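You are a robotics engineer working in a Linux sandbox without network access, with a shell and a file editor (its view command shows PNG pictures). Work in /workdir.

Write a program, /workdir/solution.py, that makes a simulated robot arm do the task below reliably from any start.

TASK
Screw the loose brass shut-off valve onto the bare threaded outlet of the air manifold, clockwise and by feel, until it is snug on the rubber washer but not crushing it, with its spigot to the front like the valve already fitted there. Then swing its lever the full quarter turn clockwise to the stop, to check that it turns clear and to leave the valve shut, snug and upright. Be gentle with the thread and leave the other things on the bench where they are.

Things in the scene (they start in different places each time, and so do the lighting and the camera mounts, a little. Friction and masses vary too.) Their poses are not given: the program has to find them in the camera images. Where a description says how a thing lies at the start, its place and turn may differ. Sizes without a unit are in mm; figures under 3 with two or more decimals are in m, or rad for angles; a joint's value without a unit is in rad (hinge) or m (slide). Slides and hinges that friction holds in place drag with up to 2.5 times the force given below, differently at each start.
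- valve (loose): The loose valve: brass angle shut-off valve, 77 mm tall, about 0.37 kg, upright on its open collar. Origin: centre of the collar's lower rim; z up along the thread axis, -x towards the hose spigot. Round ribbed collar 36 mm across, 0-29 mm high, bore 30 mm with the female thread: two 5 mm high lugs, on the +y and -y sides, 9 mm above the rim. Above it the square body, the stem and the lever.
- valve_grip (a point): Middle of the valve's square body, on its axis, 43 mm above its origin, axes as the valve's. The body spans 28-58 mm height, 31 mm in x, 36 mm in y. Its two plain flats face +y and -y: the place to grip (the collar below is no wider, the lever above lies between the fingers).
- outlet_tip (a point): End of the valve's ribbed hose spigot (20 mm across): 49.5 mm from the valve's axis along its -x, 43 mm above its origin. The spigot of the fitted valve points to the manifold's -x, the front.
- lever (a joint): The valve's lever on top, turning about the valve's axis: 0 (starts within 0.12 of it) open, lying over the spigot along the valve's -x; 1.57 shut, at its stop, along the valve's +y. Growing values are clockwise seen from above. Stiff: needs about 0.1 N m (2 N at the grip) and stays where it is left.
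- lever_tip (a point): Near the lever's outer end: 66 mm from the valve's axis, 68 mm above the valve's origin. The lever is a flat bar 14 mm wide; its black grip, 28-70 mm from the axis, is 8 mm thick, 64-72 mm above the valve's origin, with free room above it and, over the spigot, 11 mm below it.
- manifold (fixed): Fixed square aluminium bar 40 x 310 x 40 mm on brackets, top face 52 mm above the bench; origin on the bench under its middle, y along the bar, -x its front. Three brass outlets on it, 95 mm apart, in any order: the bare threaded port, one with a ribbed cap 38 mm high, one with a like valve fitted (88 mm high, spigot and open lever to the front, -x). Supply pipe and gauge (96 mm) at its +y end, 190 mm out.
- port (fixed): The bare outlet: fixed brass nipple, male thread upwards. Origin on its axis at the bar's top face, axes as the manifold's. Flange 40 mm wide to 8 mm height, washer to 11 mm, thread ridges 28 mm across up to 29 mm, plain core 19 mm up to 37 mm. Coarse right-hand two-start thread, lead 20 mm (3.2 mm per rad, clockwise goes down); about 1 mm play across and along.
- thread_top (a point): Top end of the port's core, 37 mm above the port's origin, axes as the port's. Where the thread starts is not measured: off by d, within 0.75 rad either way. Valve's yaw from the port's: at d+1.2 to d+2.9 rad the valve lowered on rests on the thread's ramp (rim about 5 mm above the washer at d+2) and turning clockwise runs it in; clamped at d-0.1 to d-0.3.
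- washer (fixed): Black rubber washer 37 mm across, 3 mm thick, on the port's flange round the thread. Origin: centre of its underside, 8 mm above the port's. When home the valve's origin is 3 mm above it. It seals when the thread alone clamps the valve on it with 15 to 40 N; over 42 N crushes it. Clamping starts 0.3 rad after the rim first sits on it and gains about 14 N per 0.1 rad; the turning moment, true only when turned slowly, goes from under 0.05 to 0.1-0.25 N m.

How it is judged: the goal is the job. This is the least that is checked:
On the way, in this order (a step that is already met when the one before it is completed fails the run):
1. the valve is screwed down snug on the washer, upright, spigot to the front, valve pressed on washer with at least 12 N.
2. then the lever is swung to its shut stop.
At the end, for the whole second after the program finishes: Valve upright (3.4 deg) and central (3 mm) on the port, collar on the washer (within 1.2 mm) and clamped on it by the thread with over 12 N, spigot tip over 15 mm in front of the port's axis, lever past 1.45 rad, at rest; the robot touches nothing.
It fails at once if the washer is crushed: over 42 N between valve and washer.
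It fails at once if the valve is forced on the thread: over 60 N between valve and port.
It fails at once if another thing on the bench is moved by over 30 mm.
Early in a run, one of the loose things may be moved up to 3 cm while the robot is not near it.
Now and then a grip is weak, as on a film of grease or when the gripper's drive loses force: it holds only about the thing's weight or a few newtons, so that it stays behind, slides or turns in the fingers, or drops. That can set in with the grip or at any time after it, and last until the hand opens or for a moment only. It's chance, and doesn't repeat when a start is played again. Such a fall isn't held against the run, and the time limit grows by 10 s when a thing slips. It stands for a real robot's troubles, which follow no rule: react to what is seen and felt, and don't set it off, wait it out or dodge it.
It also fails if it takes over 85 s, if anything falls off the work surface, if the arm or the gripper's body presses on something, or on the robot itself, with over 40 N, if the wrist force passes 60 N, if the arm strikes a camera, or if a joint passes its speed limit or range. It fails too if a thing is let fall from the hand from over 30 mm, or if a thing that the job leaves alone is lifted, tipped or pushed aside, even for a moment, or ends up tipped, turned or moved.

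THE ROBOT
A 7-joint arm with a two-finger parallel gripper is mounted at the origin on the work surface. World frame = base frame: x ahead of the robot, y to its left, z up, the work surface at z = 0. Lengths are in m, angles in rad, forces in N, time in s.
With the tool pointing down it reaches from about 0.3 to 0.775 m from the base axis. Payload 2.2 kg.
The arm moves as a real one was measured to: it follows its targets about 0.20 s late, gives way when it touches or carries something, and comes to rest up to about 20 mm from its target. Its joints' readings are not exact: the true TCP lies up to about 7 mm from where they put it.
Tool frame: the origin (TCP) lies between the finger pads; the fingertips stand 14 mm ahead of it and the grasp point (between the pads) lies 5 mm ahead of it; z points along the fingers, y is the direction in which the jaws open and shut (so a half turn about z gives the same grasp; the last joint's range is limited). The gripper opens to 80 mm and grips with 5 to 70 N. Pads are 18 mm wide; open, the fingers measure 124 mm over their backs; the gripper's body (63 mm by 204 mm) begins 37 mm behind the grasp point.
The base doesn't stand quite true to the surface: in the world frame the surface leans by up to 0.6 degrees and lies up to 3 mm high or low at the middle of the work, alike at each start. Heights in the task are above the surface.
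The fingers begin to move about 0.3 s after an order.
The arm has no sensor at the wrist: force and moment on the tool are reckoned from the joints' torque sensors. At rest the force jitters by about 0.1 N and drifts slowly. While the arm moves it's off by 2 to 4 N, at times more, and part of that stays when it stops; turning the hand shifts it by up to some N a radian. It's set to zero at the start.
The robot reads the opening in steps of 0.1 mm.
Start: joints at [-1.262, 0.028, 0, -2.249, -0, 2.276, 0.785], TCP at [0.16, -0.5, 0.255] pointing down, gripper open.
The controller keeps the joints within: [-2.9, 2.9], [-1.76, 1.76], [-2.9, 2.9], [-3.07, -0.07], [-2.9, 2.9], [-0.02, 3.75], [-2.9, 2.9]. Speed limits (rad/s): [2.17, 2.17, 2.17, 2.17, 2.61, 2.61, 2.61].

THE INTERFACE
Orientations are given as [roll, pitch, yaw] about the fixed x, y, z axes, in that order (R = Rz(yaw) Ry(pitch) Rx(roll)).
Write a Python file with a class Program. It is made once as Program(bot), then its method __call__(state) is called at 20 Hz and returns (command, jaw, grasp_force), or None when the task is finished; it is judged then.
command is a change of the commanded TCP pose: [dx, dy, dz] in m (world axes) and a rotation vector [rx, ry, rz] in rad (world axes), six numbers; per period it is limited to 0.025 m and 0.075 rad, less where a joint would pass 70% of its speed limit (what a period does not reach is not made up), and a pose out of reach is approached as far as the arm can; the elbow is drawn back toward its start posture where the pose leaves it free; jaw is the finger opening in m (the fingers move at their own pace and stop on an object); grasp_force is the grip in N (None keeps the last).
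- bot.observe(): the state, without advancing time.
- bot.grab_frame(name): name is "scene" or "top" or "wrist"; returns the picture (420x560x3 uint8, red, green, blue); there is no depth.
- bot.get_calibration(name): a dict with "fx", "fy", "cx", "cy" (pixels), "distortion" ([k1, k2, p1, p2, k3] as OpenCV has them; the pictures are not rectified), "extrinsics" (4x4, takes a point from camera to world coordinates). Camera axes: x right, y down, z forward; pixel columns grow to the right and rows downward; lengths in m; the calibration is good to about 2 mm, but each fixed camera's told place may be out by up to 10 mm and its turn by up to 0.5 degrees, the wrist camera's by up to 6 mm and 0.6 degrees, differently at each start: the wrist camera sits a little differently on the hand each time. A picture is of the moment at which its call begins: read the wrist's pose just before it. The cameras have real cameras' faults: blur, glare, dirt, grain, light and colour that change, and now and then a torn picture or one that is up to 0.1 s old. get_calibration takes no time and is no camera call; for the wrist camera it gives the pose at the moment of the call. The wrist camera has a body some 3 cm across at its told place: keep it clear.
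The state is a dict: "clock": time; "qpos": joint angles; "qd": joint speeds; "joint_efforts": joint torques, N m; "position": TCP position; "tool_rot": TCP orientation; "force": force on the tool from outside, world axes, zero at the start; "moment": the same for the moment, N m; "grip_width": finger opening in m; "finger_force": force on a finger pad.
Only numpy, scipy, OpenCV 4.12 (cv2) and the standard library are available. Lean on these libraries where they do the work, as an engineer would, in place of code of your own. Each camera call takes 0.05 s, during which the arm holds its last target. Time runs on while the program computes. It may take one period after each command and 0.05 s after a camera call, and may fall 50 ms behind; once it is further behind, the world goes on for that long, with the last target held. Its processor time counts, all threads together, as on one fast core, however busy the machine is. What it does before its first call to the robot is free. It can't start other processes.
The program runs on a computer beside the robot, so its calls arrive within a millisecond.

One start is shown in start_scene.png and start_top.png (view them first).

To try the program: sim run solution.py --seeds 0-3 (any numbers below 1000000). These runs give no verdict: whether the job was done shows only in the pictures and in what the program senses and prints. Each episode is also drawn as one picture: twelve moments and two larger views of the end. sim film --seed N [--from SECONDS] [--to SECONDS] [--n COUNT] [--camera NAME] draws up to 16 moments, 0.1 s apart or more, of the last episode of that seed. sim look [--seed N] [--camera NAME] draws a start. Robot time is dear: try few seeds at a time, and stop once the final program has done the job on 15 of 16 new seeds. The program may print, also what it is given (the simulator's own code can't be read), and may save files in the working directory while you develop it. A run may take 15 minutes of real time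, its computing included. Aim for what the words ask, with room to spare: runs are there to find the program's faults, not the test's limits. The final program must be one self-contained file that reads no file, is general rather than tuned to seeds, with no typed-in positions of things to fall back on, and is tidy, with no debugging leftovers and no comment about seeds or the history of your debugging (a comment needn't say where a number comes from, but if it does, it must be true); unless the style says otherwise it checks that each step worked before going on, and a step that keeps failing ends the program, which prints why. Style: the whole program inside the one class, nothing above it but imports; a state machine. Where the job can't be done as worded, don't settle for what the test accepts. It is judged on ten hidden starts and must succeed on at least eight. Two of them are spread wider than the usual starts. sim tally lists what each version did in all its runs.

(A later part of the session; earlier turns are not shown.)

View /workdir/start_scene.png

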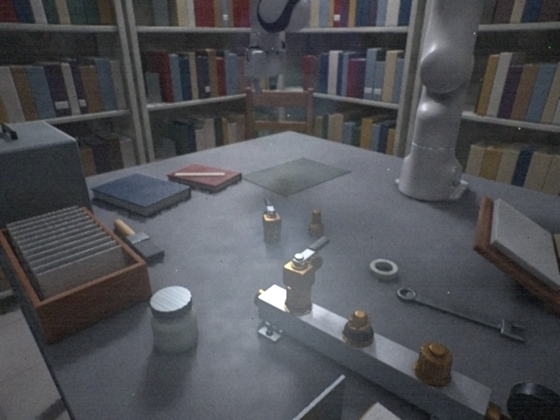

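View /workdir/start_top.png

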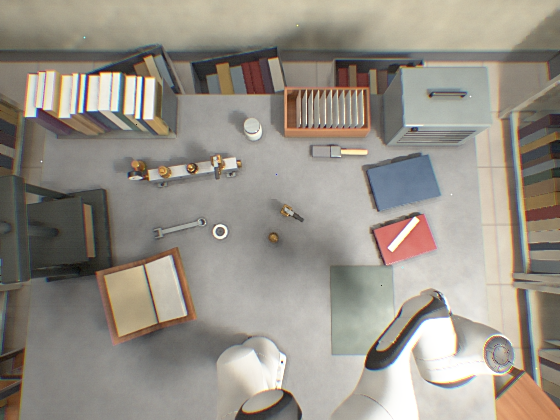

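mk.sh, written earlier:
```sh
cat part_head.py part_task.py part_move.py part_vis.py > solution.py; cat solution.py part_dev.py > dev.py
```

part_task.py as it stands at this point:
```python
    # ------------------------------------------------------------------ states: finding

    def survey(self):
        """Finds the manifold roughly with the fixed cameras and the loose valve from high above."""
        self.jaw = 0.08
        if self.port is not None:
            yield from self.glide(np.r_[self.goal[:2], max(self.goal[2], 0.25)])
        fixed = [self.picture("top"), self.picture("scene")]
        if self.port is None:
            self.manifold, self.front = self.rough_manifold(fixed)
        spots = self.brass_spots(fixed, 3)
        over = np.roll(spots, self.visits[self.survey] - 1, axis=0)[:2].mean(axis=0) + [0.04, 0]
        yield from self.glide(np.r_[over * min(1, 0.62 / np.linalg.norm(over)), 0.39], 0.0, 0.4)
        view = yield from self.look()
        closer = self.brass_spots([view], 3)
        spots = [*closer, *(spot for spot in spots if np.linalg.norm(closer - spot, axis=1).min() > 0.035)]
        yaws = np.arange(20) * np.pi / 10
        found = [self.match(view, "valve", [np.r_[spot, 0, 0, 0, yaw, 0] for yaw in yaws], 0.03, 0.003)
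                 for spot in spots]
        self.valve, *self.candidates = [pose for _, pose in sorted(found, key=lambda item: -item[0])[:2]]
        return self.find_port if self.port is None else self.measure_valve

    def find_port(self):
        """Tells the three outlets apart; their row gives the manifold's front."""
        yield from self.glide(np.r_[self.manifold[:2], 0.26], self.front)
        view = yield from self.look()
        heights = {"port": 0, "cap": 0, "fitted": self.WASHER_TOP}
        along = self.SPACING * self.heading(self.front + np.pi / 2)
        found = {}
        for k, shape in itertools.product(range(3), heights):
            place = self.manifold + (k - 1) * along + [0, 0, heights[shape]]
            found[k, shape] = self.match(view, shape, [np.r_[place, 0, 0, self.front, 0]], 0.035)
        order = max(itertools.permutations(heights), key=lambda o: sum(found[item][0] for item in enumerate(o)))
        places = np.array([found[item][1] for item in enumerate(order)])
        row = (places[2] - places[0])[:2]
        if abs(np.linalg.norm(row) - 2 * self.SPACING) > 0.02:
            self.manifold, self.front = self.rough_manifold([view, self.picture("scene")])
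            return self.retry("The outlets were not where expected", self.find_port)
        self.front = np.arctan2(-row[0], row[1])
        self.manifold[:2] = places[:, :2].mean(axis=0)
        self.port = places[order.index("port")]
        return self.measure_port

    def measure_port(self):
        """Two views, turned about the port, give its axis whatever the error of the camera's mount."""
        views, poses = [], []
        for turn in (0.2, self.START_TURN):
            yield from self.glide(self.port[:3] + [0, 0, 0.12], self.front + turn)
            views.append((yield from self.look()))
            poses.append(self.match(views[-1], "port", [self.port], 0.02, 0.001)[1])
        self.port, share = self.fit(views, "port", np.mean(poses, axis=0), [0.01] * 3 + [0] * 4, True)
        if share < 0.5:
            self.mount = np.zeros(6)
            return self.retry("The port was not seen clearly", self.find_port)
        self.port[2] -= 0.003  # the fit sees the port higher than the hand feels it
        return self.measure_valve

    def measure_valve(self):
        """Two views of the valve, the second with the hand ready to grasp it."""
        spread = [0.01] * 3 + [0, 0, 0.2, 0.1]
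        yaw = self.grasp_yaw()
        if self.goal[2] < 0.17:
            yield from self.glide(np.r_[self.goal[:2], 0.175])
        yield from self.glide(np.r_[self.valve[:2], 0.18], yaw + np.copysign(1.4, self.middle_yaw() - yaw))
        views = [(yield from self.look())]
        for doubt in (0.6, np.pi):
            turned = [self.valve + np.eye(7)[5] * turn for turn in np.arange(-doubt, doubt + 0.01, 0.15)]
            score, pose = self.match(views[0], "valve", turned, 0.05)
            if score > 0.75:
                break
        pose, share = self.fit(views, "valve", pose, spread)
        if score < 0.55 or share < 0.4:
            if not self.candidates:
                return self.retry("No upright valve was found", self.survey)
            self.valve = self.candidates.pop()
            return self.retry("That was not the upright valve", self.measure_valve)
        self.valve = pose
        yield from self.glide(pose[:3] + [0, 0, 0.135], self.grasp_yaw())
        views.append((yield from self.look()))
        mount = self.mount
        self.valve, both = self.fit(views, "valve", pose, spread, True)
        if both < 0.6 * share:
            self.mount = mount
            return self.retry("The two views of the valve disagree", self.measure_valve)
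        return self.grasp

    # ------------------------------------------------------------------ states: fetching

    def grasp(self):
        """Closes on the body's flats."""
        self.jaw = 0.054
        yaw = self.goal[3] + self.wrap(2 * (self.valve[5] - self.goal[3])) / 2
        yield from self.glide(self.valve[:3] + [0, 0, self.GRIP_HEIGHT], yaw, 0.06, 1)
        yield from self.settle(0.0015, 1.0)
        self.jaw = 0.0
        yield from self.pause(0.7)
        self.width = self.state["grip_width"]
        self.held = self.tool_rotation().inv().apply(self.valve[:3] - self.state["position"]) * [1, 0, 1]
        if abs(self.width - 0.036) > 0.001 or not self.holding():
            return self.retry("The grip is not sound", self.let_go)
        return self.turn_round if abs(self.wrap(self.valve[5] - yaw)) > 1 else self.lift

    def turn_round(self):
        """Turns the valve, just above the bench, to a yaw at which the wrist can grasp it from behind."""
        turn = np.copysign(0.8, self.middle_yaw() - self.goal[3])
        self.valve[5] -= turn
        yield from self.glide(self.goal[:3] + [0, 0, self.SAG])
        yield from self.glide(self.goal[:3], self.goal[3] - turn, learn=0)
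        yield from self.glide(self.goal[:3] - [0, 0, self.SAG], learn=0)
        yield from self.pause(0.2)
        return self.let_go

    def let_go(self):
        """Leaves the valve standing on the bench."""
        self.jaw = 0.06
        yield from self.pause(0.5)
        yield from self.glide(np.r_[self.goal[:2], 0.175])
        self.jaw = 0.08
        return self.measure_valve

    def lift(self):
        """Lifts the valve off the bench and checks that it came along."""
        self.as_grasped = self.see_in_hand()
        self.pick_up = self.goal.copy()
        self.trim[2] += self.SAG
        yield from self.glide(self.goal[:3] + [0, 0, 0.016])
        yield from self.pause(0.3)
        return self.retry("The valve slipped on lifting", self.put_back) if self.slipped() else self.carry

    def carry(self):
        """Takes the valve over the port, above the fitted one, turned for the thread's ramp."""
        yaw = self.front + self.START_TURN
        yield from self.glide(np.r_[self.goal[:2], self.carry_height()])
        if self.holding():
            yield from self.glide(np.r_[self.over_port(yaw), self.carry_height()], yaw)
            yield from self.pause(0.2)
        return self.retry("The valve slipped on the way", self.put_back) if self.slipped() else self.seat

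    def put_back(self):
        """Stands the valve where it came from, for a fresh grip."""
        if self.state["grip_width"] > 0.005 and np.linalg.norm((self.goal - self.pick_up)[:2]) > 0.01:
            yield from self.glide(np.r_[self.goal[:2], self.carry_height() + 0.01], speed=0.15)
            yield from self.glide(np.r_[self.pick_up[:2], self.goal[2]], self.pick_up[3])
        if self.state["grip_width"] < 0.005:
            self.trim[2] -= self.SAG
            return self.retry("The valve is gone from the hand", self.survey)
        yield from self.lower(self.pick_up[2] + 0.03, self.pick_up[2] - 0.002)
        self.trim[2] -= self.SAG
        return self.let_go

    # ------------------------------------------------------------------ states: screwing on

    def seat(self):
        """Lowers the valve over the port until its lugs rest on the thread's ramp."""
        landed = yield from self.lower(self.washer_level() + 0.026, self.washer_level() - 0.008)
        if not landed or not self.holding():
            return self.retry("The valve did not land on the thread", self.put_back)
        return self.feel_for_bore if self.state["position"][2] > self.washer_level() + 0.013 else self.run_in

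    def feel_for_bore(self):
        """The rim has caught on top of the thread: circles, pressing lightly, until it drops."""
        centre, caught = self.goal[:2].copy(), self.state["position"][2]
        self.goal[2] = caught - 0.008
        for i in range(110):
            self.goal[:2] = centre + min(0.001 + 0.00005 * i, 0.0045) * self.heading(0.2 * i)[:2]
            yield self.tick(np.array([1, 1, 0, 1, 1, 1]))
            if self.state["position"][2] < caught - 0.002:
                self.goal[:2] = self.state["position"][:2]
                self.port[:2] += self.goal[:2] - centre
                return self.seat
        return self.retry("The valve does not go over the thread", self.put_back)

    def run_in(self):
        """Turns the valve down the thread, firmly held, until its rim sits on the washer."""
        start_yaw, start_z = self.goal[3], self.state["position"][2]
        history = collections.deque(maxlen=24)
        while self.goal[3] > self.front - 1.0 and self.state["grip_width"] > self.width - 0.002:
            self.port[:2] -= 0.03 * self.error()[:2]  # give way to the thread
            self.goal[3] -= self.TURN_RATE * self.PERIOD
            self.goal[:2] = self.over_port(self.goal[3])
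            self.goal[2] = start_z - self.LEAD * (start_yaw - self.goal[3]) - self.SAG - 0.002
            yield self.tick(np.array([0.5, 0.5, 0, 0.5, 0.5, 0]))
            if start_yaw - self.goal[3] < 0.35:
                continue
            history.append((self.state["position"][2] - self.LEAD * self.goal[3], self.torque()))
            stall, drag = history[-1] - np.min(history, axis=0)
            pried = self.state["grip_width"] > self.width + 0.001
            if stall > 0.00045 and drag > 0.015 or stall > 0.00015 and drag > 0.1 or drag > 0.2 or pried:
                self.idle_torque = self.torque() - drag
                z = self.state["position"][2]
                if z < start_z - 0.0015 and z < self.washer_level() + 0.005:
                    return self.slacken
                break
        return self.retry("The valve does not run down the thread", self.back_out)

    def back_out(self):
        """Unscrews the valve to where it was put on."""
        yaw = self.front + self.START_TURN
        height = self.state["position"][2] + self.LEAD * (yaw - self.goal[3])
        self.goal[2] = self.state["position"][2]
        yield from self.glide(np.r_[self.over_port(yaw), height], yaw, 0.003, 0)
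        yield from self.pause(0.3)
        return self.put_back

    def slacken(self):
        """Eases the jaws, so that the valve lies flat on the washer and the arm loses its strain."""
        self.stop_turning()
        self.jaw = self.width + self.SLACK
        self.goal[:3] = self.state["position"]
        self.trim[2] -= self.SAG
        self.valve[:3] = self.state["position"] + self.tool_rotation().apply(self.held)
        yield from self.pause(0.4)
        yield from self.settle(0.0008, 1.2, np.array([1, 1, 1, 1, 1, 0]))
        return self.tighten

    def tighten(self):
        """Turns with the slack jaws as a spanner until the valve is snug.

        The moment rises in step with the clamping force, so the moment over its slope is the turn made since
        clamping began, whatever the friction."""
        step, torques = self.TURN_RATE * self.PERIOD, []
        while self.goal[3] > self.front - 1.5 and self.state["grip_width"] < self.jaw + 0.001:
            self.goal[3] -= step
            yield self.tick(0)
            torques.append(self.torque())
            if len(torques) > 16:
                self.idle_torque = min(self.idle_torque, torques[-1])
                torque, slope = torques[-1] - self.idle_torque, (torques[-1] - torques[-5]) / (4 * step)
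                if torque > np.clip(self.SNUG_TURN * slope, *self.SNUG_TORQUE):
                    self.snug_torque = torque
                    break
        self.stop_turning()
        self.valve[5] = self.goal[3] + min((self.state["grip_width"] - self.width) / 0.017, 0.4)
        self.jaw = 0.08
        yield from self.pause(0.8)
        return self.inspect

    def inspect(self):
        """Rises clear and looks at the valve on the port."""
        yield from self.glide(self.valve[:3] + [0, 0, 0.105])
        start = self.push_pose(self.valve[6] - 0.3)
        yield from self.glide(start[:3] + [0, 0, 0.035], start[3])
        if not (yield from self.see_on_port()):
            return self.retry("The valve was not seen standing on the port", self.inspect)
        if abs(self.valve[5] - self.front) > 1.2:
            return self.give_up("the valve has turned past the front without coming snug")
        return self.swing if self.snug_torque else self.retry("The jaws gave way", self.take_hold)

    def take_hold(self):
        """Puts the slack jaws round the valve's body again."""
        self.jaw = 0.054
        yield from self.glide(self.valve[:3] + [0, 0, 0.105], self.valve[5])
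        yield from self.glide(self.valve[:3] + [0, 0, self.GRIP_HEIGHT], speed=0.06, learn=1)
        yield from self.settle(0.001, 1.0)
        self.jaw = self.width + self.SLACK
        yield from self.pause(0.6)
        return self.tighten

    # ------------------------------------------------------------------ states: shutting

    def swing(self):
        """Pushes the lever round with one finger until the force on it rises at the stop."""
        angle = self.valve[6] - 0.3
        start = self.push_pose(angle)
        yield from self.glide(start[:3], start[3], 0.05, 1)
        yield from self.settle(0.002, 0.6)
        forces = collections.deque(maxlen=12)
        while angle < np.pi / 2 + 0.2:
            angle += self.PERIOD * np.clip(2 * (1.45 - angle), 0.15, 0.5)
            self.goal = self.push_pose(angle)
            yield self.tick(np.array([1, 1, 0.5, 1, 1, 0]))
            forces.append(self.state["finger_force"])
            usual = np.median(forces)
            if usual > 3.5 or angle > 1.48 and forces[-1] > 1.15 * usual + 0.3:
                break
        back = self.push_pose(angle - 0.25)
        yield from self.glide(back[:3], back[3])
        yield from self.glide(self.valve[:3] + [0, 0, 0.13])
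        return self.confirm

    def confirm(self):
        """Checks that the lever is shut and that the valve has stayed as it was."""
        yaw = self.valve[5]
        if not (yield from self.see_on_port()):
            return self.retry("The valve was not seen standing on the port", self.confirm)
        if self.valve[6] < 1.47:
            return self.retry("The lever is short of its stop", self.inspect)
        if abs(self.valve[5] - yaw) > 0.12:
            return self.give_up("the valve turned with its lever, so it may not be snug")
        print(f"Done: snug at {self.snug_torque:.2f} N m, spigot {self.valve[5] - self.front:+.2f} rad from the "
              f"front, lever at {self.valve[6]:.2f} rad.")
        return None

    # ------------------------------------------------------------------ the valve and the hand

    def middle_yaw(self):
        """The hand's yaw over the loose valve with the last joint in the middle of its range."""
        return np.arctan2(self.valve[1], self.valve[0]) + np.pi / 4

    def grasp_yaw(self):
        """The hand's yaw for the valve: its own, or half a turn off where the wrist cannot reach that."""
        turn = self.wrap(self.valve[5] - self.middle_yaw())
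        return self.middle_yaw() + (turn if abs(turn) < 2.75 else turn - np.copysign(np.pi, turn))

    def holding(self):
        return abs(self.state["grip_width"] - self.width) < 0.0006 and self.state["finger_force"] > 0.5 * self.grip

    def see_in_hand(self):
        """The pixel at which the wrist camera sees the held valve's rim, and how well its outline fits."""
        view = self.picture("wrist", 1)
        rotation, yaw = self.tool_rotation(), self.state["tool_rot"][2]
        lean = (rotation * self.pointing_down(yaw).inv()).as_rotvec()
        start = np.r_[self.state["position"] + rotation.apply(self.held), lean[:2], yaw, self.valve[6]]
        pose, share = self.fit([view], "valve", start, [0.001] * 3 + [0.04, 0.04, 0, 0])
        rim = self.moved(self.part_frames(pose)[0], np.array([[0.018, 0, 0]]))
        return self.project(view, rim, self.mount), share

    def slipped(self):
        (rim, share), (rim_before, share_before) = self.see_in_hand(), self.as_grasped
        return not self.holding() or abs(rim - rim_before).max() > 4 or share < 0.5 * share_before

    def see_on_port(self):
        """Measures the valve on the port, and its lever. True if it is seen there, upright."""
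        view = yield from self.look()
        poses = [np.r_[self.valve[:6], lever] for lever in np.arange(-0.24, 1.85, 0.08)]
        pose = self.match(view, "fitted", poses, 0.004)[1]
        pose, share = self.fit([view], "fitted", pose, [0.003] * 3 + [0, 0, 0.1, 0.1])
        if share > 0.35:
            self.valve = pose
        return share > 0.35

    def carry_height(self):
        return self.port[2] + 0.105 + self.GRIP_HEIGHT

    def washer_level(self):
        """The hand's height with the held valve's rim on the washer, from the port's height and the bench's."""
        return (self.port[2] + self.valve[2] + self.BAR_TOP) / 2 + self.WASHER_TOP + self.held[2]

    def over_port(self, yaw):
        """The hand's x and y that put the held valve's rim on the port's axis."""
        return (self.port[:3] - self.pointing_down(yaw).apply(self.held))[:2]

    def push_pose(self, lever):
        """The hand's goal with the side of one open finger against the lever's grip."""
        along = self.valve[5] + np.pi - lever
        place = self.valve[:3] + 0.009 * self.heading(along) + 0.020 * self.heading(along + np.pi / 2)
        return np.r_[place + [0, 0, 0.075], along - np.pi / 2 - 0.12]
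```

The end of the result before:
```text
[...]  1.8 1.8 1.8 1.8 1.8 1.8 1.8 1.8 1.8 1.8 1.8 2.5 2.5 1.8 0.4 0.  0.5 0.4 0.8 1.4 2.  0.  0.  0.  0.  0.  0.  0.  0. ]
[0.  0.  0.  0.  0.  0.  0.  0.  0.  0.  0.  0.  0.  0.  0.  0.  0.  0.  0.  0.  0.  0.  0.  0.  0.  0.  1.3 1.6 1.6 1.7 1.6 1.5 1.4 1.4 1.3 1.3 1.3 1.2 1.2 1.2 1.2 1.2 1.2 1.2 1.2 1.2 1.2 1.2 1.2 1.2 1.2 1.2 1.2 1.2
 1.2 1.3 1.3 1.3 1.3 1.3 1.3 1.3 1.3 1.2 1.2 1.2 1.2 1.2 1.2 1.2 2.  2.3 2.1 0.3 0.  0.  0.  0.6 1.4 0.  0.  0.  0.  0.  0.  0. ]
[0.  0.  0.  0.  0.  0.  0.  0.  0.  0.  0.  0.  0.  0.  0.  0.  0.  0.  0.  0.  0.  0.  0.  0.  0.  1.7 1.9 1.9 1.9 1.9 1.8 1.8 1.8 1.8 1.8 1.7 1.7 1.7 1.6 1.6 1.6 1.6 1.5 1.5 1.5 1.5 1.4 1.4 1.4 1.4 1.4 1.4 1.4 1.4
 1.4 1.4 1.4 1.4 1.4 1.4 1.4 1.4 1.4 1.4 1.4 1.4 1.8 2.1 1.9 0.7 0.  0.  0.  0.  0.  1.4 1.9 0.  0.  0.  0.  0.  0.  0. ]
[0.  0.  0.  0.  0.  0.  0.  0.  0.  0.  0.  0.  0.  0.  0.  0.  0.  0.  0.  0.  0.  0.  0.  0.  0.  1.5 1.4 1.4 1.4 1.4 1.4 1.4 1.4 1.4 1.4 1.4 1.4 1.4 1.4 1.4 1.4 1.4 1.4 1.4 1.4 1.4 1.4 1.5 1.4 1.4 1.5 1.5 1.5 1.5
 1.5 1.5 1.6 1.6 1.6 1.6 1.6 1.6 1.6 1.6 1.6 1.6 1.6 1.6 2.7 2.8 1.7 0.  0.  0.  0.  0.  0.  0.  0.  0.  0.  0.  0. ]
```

```bash
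cd /workdir && python3 - <<'E'
s=open('part_task.py').read()
s=s.replace("""        yield from self.glide(self.valve[:3] + [0, 0, 0.13])
        return self.confirm""","""        yield from self.glide(back[:3] + [0, 0, 0.05])
        return self.confirm""")
s=s.replace("""self.valve[5] = self.goal[3] + min((self.state["grip_width"] - self.width) / 0.017, 0.4)""","""play = min((self.state["grip_width"] - self.width) / 0.017, 0.4)
        self.valve[5] = self.goal[3] + self.trim[5] + play""")
open('part_task.py','w').write(s)
E
sh mk.sh; sim run dev.py --seeds 4-7 | tee out.txt
```

```text
seed 4: stopped at 95.01 s: out of time (95.01 s, 1.29 s of it while the program computed)
  peaks (forces smoothed over 0.04 s; joint_speed as a share of its limit): {'wrist_N': 5.2, 'joint_speed': 0.48}
  printed:
    log data/r9556_.pkl
    [0.0] survey 
       match valve 0.6 [ 0.4503 -0.0076  5.0265  0.    ]
       match valve 0.59 [ 0.7001 -0.0955  3.7699  0.    ]
       match valve 0.84 [ 0.6285 -0.3674  5.0265  0.    ]
       match valve 0.84 [ 0.631  -0.3709  5.0265  0.    ]
       match valve 0.44 [ 0.6735 -0.1815  2.1991  0.    ]
    [3.0] find_port 
    [6.1] measure_port 
       fit port 2 0.99 [ 0.71   0.     0.052  0.     0.    -0.2    0.   ]
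    [10.8] measure_valve 
       match valve 0.81 [ 0.6317 -0.3626  5.0265  0.    ]
       fit valve 1 0.79 [ 0.6315 -0.3624 -0.0037  0.      0.      5.1408  0.0657]
       fit valve 2 0.75 [ 0.6332 -0.3618 -0.003   0.      0.      5.1471  0.0654]
    [16.3] grasp 
       fit valve 1 0.68 [ 0.6335 -0.36   -0.0019 -0.0078 -0.0036 -1.1362  0.0654]
       inhand (array([[304.1139, 235.6781]]), np.float64(0.6816143497757847))
    [19.4] lift 
       fit valve 1 0.7 [ 0.6383 -0.3627  0.0078 -0.0192 -0.0169 -1.1359  0.0654]
       inhand (array([[304.2274, 235.5077]]), np.float64(0.7045454545454546))
    [20.1] carry 
       fit valve 1 0.65 [ 0.7033 -0.0005  0.1565  0.0036 -0.0093  1.8043  0.0654]
       inhand (array([[304.1998, 235.3815]]), np.float64(0.6508620689655172))
    [24.1] seat 
    [27.3] feel_for_bore rim 16.6 yaw 2.05
    The valve does not go over the thread; going on with put_back.
    [32.8] put_back 
    [42.0] let_go 
    [43.4] measure_valve 
       match valve 0.88 [ 0.6332 -0.3618  5.1471  0.0654]
       fit valve 1 0.81 [ 0.6336 -0.362  -0.0046  0.      0.      5.1447  0.0635]
       fit valve 2 0.77 [ 0.6337 -0.3617 -0.0036  0.      0.      5.1487  0.062 ]
    [48.2] grasp 
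       fit valve 1 0.58 [ 0.6336 -0.3597 -0.0024  0.0019  0.0006 -1.1347  0.062 ]
       inhand (array([[304.3256, 234.4287]]), np.float64(0.5778688524590164))
    [51.4] lift 
       fit valve 1 0.58 [ 0.6386 -0.3625  0.0088 -0.0106 -0.0154 -1.1345  0.062 ]
       inhand (array([[304.3224, 234.2799]]), np.float64(0.5761316872427984))
    [52.1] carry 
       fit valve 1 0.54 [ 0.7032 -0.0009  0.1569  0.0025 -0.0081  1.8044  0.062 ]
       inhand (array([[304.3023, 234.2006]]), np.float64(0.5362903225806451))
    [56.1] seat 
    [59.3] feel_for_bore rim 16.2 yaw 2.05
    The valve does not go over the thread; going on with put_back.
    [64.8] put_back 
    [73.9] let_go 
    [75.4] measure_valve 
       match valve 0.89 [ 0.6337 -0.3617  5.1487  0.062 ]
       fit valve 1 0.8 [ 0.634  -0.3625 -0.005   0.      0.      5.1472  0.0621]
       fit valve 2 0.76 [ 0.6346 -0.3624 -0.0039  0.      0.      5.1503  0.0613]
    [80.2] grasp 
       fit valve 1 0.46 [ 0.6341 -0.3598 -0.0029  0.055   0.0233 -1.133   0.0613]
       inhand (array([[304.2592, 234.4001]]), np.float64(0.4642857142857143))
    [83.3] lift 
       fit valve 1 0.51 [ 0.6404 -0.3652  0.0071 -0.0042 -0.0147 -1.1329  0.0613]
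       inhand (array([[304.3783, 227.7543]]), np.float64(0.5099601593625498))
    The valve slipped on lifting; going on with put_back.
    [84.0] put_back 
    [85.5] let_go 
    [87.0] measure_valve 
       match valve 0.88 [ 0.638  -0.3677  5.1503  0.0613]
       fit valve 1 0.84 [ 0.6372 -0.3676 -0.005   0.      0.      5.152   0.0593]
       fit valve 2 0.78 [ 0.6377 -0.3675 -0.004   0.      0.      5.1562  0.0608]
    [91.8] grasp 
seed 5: stopped at 95.01 s: out of time (95.01 s, 2.48 s of it while the program computed)
  peaks (forces smoothed over 0.04 s; joint_speed as a share of its limit): {'wrist_N': 8.63, 'joint_speed': 0.5}
  printed:
    log data/r9551_.pkl
    [0.0] survey 
       match valve 0.62 [ 0.4415 -0.3698  0.9425  0.    ]
       match valve 0.48 [ 0.4371 -0.0303  4.3982  0.    ]
       match valve 0.47 [ 0.5507 -0.0609  2.1991  0.    ]
       match valve 0.21 [0.3071 0.2374 1.885  0.    ]
    [3.0] find_port 
    [5.9] measure_port 
       fit port 2 0.9 [ 0.5715  0.1971  0.0538  0.      0.     -0.12    0.    ]
    [11.5] measure_valve 
       match valve 0.64 [ 0.4208 -0.3453  0.6425  0.    ]
       match valve 0.64 [ 0.4208 -0.3453  0.6509  0.    ]
       fit valve 1 0.66 [ 0.4192 -0.3436 -0.0058  0.      0.      0.7352  0.0533]
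       fit valve 2 0.63 [ 0.4208 -0.344  -0.005   0.      0.      0.753   0.058 ]
    [17.6] grasp 
       fit valve 1 0.48 [ 0.4232 -0.3452 -0.0048 -0.0168 -0.0042  0.754   0.058 ]
       inhand (array([[307.7711, 220.2824]]), np.float64(0.4827586206896552))
    [21.3] lift 
       fit valve 1 0.57 [ 0.4292 -0.3471  0.0098 -0.0083 -0.0434  0.754   0.058 ]
       inhand (array([[308.9592, 215.5842]]), np.float64(0.5747126436781609))
    The valve slipped on lifting; going on with put_back.
    [22.0] put_back 
    [23.9] let_go 
    [25.3] measure_valve 
       match valve 0.6 [ 0.4226 -0.3452  0.753   0.058 ]
       match valve 0.6 [ 0.4208 -0.344   0.7614  0.058 ]
       fit valve 1 0.71 [ 0.4208 -0.3442 -0.0055  0.      0.      0.756   0.0523]
       fit valve 2 0.64 [ 0.4205 -0.3443 -0.0053  0.      0.      0.771   0.0588]
    [29.9] grasp 
       fit valve 1 0.55 [ 0.4225 -0.3454 -0.0054 -0.0108 -0.0083  0.7746  0.0588]
       inhand (array([[307.4055, 218.069 ]]), np.float64(0.55))
    [33.1] lift 
       fit valve 1 0.44 [ 0.4262 -0.3485  0.0051 -0.0088 -0.0136  0.7765  0.0588]
       inhand (array([[305.8686, 217.5664]]), np.float64(0.43846153846153846))
    [33.8] carry 
       fit valve 1 0.38 [ 0.5634  0.1994  0.156  -0.0137  0.0067  1.8888  0.0588]
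       inhand (array([[303.9218, 219.4716]]), np.float64(0.38223938223938225))
    [37.4] seat 
    [40.3] feel_for_bore rim 22.3 yaw 2.05
    The valve does not go over the thread; going on with put_back.
    [45.8] put_back 
    [54.4] let_go 
    [55.9] measure_valve 
       match valve 0.58 [ 0.428  -0.3445  0.771   0.0588]
       match valve 0.58 [ 0.428  -0.3445  0.7794  0.0588]
       fit valve 1 0.78 [ 0.4267 -0.3433 -0.0055  0.      0.      0.7783  0.0504]
       fit valve 2 0.69 [ 0.4267 -0.3429 -0.0051  0.      0.      0.7974  0.0595]
    [60.4] grasp 
       fit valve 1 0.5 [ 0.4279 -0.3446 -0.0057 -0.0081  0.0017  0.8013  0.0595]
       inhand (array([[306.5022, 219.1657]]), np.float64(0.4980544747081712))
    [63.5] lift 
       fit valve 1 0.57 [ 0.4332 -0.3467  0.0039  0.0027 -0.0289  0.803   0.0595]
       inhand (array([[306.7877, 214.6969]]), np.float64(0.5708812260536399))
    The valve slipped on lifting; going on with put_back.
    [64.2] put_back 
    [65.8] let_go 
    [67.3] measure_valve 
       match valve 0.59 [ 0.4292 -0.3468  0.7974  0.0595]
       match valve 0.59 [ 0.4302 -0.3451  0.8058  0.0595]
       fit valve 1 0.7 [ 0.4286 -0.3455 -0.0056  0.      0.      0.8082  0.0521]
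       fit valve 2 0.65 [ 0.4285 -0.3454 -0.0057  0.      0.      0.8217  0.0566]
    [71.9] grasp 
       fit valve 1 0.54 [ 0.4303 -0.3472 -0.0056 -0.0138 -0.0016  0.8255  0.0566]
       inhand (array([[307.5016, 219.2844]]), np.float64(0.5402298850574713))
    [75.0] lift 
       fit valve 1 0.46 [ 0.4342 -0.3498  0.0041 -0.0052 -0.0107  0.8273  0.0566]
       inhand (array([[305.7681, 217.8553]]), np.float64(0.4594594594594595))
    [75.7] carry 
       fit valve 1 0.44 [ 0.5646  0.1996  0.1558  0.0016 -0.0048  1.8947  0.0566]
       inhand (array([[306.0716, 219.1103]]), np.float64(0.4444444444444444))
    [79.4] seat 
    [82.5] feel_for_bore rim 17.0 yaw 2.05
    The valve does not go over the thread; going on with put_back.
    [88.0] put_back 
seed 6: stopped at 85.00 s: out of time (85.0 s, 2.41 s of it while the program computed)
  peaks (forces smoothed over 0.04 s; joint_speed as a share of its limit): {'wrist_N': 5.36, 'joint_speed': 0.5}
  printed:
    log data/r9552_.pkl
    [0.0] survey 
       match valve 0.53 [ 0.3855 -0.0283  4.0841  0.    ]
       match valve 0.75 [ 0.5299 -0.2264  0.6283  0.    ]
       match valve 0.82 [0.6262 0.0229 0.     0.    ]
       match valve 0.29 [0.2165 0.2469 2.1991 0.    ]
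    [3.1] find_port 
    [6.4] measure_port 
       fit port 2 0.91 [ 0.6225  0.1053  0.0594  0.      0.     -0.08    0.    ]
    [11.2] measure_valve 
       match valve 0.59 [ 0.5928 -0.0252  0.15    0.    ]
       match valve 0.59 [ 0.6092 -0.0235  0.1584  0.    ]
       fit valve 1 0.29 [ 0.611  -0.0187  0.0074  0.      0.      0.2007  0.0606]
    That was not the upright valve; going on with measure_valve.
       match valve 0.65 [ 0.5302 -0.2105  0.7783  0.    ]
       match valve 0.65 [ 0.5302 -0.2105  0.7867  0.    ]
       fit valve 1 0.76 [ 0.5314 -0.2122  0.0033  0.      0.      0.743   0.0239]
       fit valve 2 0.69 [ 0.5317 -0.2122  0.0036  0.      0.      0.7358  0.0137]
    [19.4] grasp 
       fit valve 1 0.56 [ 0.5348 -0.213   0.0045 -0.0113 -0.0149  0.7445  0.0137]
       inhand (array([[310.3643, 227.0906]]), np.float64(0.5555555555555556))
    [22.6] lift 
       fit valve 1 0.58 [ 0.5396 -0.2152  0.0148 -0.0185 -0.0306  0.7443  0.0137]
       inhand (array([[310.8468, 226.605 ]]), np.float64(0.5776892430278885))
    [23.3] carry 
       fit valve 1 0.53 [ 0.617   0.1098  0.1625  0.0237 -0.009   1.9514  0.0137]
       inhand (array([[311.0116, 226.6682]]), np.float64(0.5277777777777778))
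    [26.2] seat 
    [29.3] feel_for_bore rim 17.6 yaw 2.05
    The valve does not go over the thread; going on with put_back.
    [34.8] put_back 
    [42.9] let_go 
    [44.4] measure_valve 
       match valve 0.66 [ 0.5351 -0.2147  0.7358  0.0137]
       match valve 0.66 [ 0.5351 -0.2147  0.7442  0.0137]
       fit valve 1 0.76 [ 0.5352 -0.2144  0.0032  0.      0.      0.7201  0.0211]
       fit valve 2 0.72 [ 0.5353 -0.2145  0.0038  0.      0.      0.7192  0.0134]
    [49.0] grasp 
       fit valve 1 0.57 [ 0.5384 -0.2154  0.004  -0.0134 -0.0167  0.725   0.0134]
       inhand (array([[310.4922, 226.5311]]), np.float64(0.570281124497992))
    [52.2] lift 
       fit valve 1 0.61 [ 0.5429 -0.2176  0.0132 -0.0187 -0.0323  0.7247  0.0134]
       inhand (array([[310.4298, 226.3556]]), np.float64(0.608))
    [52.9] carry 
       fit valve 1 0.57 [ 0.6168  0.1099  0.1614  0.0323 -0.0093  1.9538  0.0134]
       inhand (array([[310.8627, 226.1937]]), np.float64(0.5697211155378487))
    [55.8] seat 
    [58.9] feel_for_bore rim 17.6 yaw 2.05
    The valve does not go over the thread; going on with put_back.
    [64.4] put_back 
    [72.5] let_go 
    [73.9] measure_valve 
       match valve 0.65 [ 0.5387 -0.2171  0.7192  0.0134]
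       match valve 0.64 [ 0.5387 -0.2171  0.7276  0.0134]
       fit valve 1 0.77 [ 0.5386 -0.2168  0.0032  0.      0.      0.7015  0.0184]
       fit valve 2 0.72 [ 0.5388 -0.2168  0.0038  0.      0.      0.6962  0.0111]
    [78.5] grasp 
       fit valve 1 0.59 [ 0.5417 -0.2177  0.004  -0.0131 -0.016   0.7048  0.0111]
       inhand (array([[310.3494, 226.854 ]]), np.float64(0.592741935483871))
    [81.7] lift 
       fit valve 1 0.54 [ 0.5462 -0.22    0.0132 -0.0168 -0.0293  0.7045  0.0111]
       inhand (array([[310.3338, 226.6265]]), np.float64(0.5384615384615384))
    [82.4] carry 
seed 7: ran (54.58 s, 1.23 s of it while the program computed)
  peaks (forces smoothed over 0.04 s; joint_speed as a share of its limit): {'wrist_N': 7.71, 'joint_speed': 0.52}
  printed:
    log data/r9554_.pkl
    [0.0] survey 
       match valve 0.87 [ 0.4332 -0.4053  5.3407  0.    ]
       match valve 0.6 [ 0.4489 -0.048   1.2566  0.    ]
       match valve 0.6 [0.4942 0.0863 1.2566 0.    ]
       match valve 0.16 [ 0.6818 -0.2958  5.3407  0.    ]
    [3.0] find_port 
    [7.1] measure_port 
       fit port 2 0.98 [ 0.5084  0.1467  0.0566  0.      0.     -0.16    0.    ]
    [11.1] measure_valve 
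       match valve 0.84 [ 0.4287 -0.4009  5.4907  0.    ]
       fit valve 1 0.77 [ 0.4278 -0.4017 -0.0007  0.      0.      5.5736  0.1257]
       fit valve 2 0.76 [ 0.4299 -0.4011 -0.0001  0.      0.      5.569   0.1193]
    [17.4] grasp 
       fit valve 1 0.69 [ 0.4287 -0.4007  0.001   0.0133  0.0298 -0.7141  0.1193]
       inhand (array([[300.5145, 239.7358]]), np.float64(0.6944444444444444))
    [20.5] lift 
       fit valve 1 0.67 [ 0.433  -0.4051  0.0117 -0.0001  0.0153 -0.7141  0.1193]
       inhand (array([[300.3719, 239.16  ]]), np.float64(0.6666666666666666))
    [21.2] carry 
       fit valve 1 0.8 [ 0.4982  0.147   0.1629  0.0165 -0.0106  1.8596  0.1193]
       inhand (array([[300.3203, 239.4724]]), np.float64(0.8028846153846154))
    [24.9] seat 
    [28.1] feel_for_bore rim 16.9 yaw 2.05
    [30.2] seat 
    [31.2] run_in rim 5.3 yaw 2.03
    [37.2] slacken 
    [38.7] tighten 
    [41.6] inspect 
       match fitted 0.86 [ 0.5066  0.1463 -0.0735  0.16  ]
       fit fitted 1 0.67 [ 0.5074  0.1476  0.0638  0.      0.     -0.0959  0.1173]
    [44.6] swing 
    [52.5] confirm 
       match fitted 0.81 [ 0.5074  0.1456 -0.0959  1.52  ]
       fit fitted 1 0.54 [ 0.5088  0.1467  0.0652  0.      0.     -0.0958  1.4965]
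    Done: snug at 0.43 N m, spigot +0.04 rad from the front, lever at 1.50 rad.
    [52.9] end 
seed 4 drawn, picture: /workdir/pics/film_19_4.png
seed 5 drawn, picture: /workdir/pics/film_19_5.png
seed 6 drawn, picture: /workdir/pics/film_19_6.png
seed 7 drawn, picture: /workdir/pics/film_19_7.png
4 run
```

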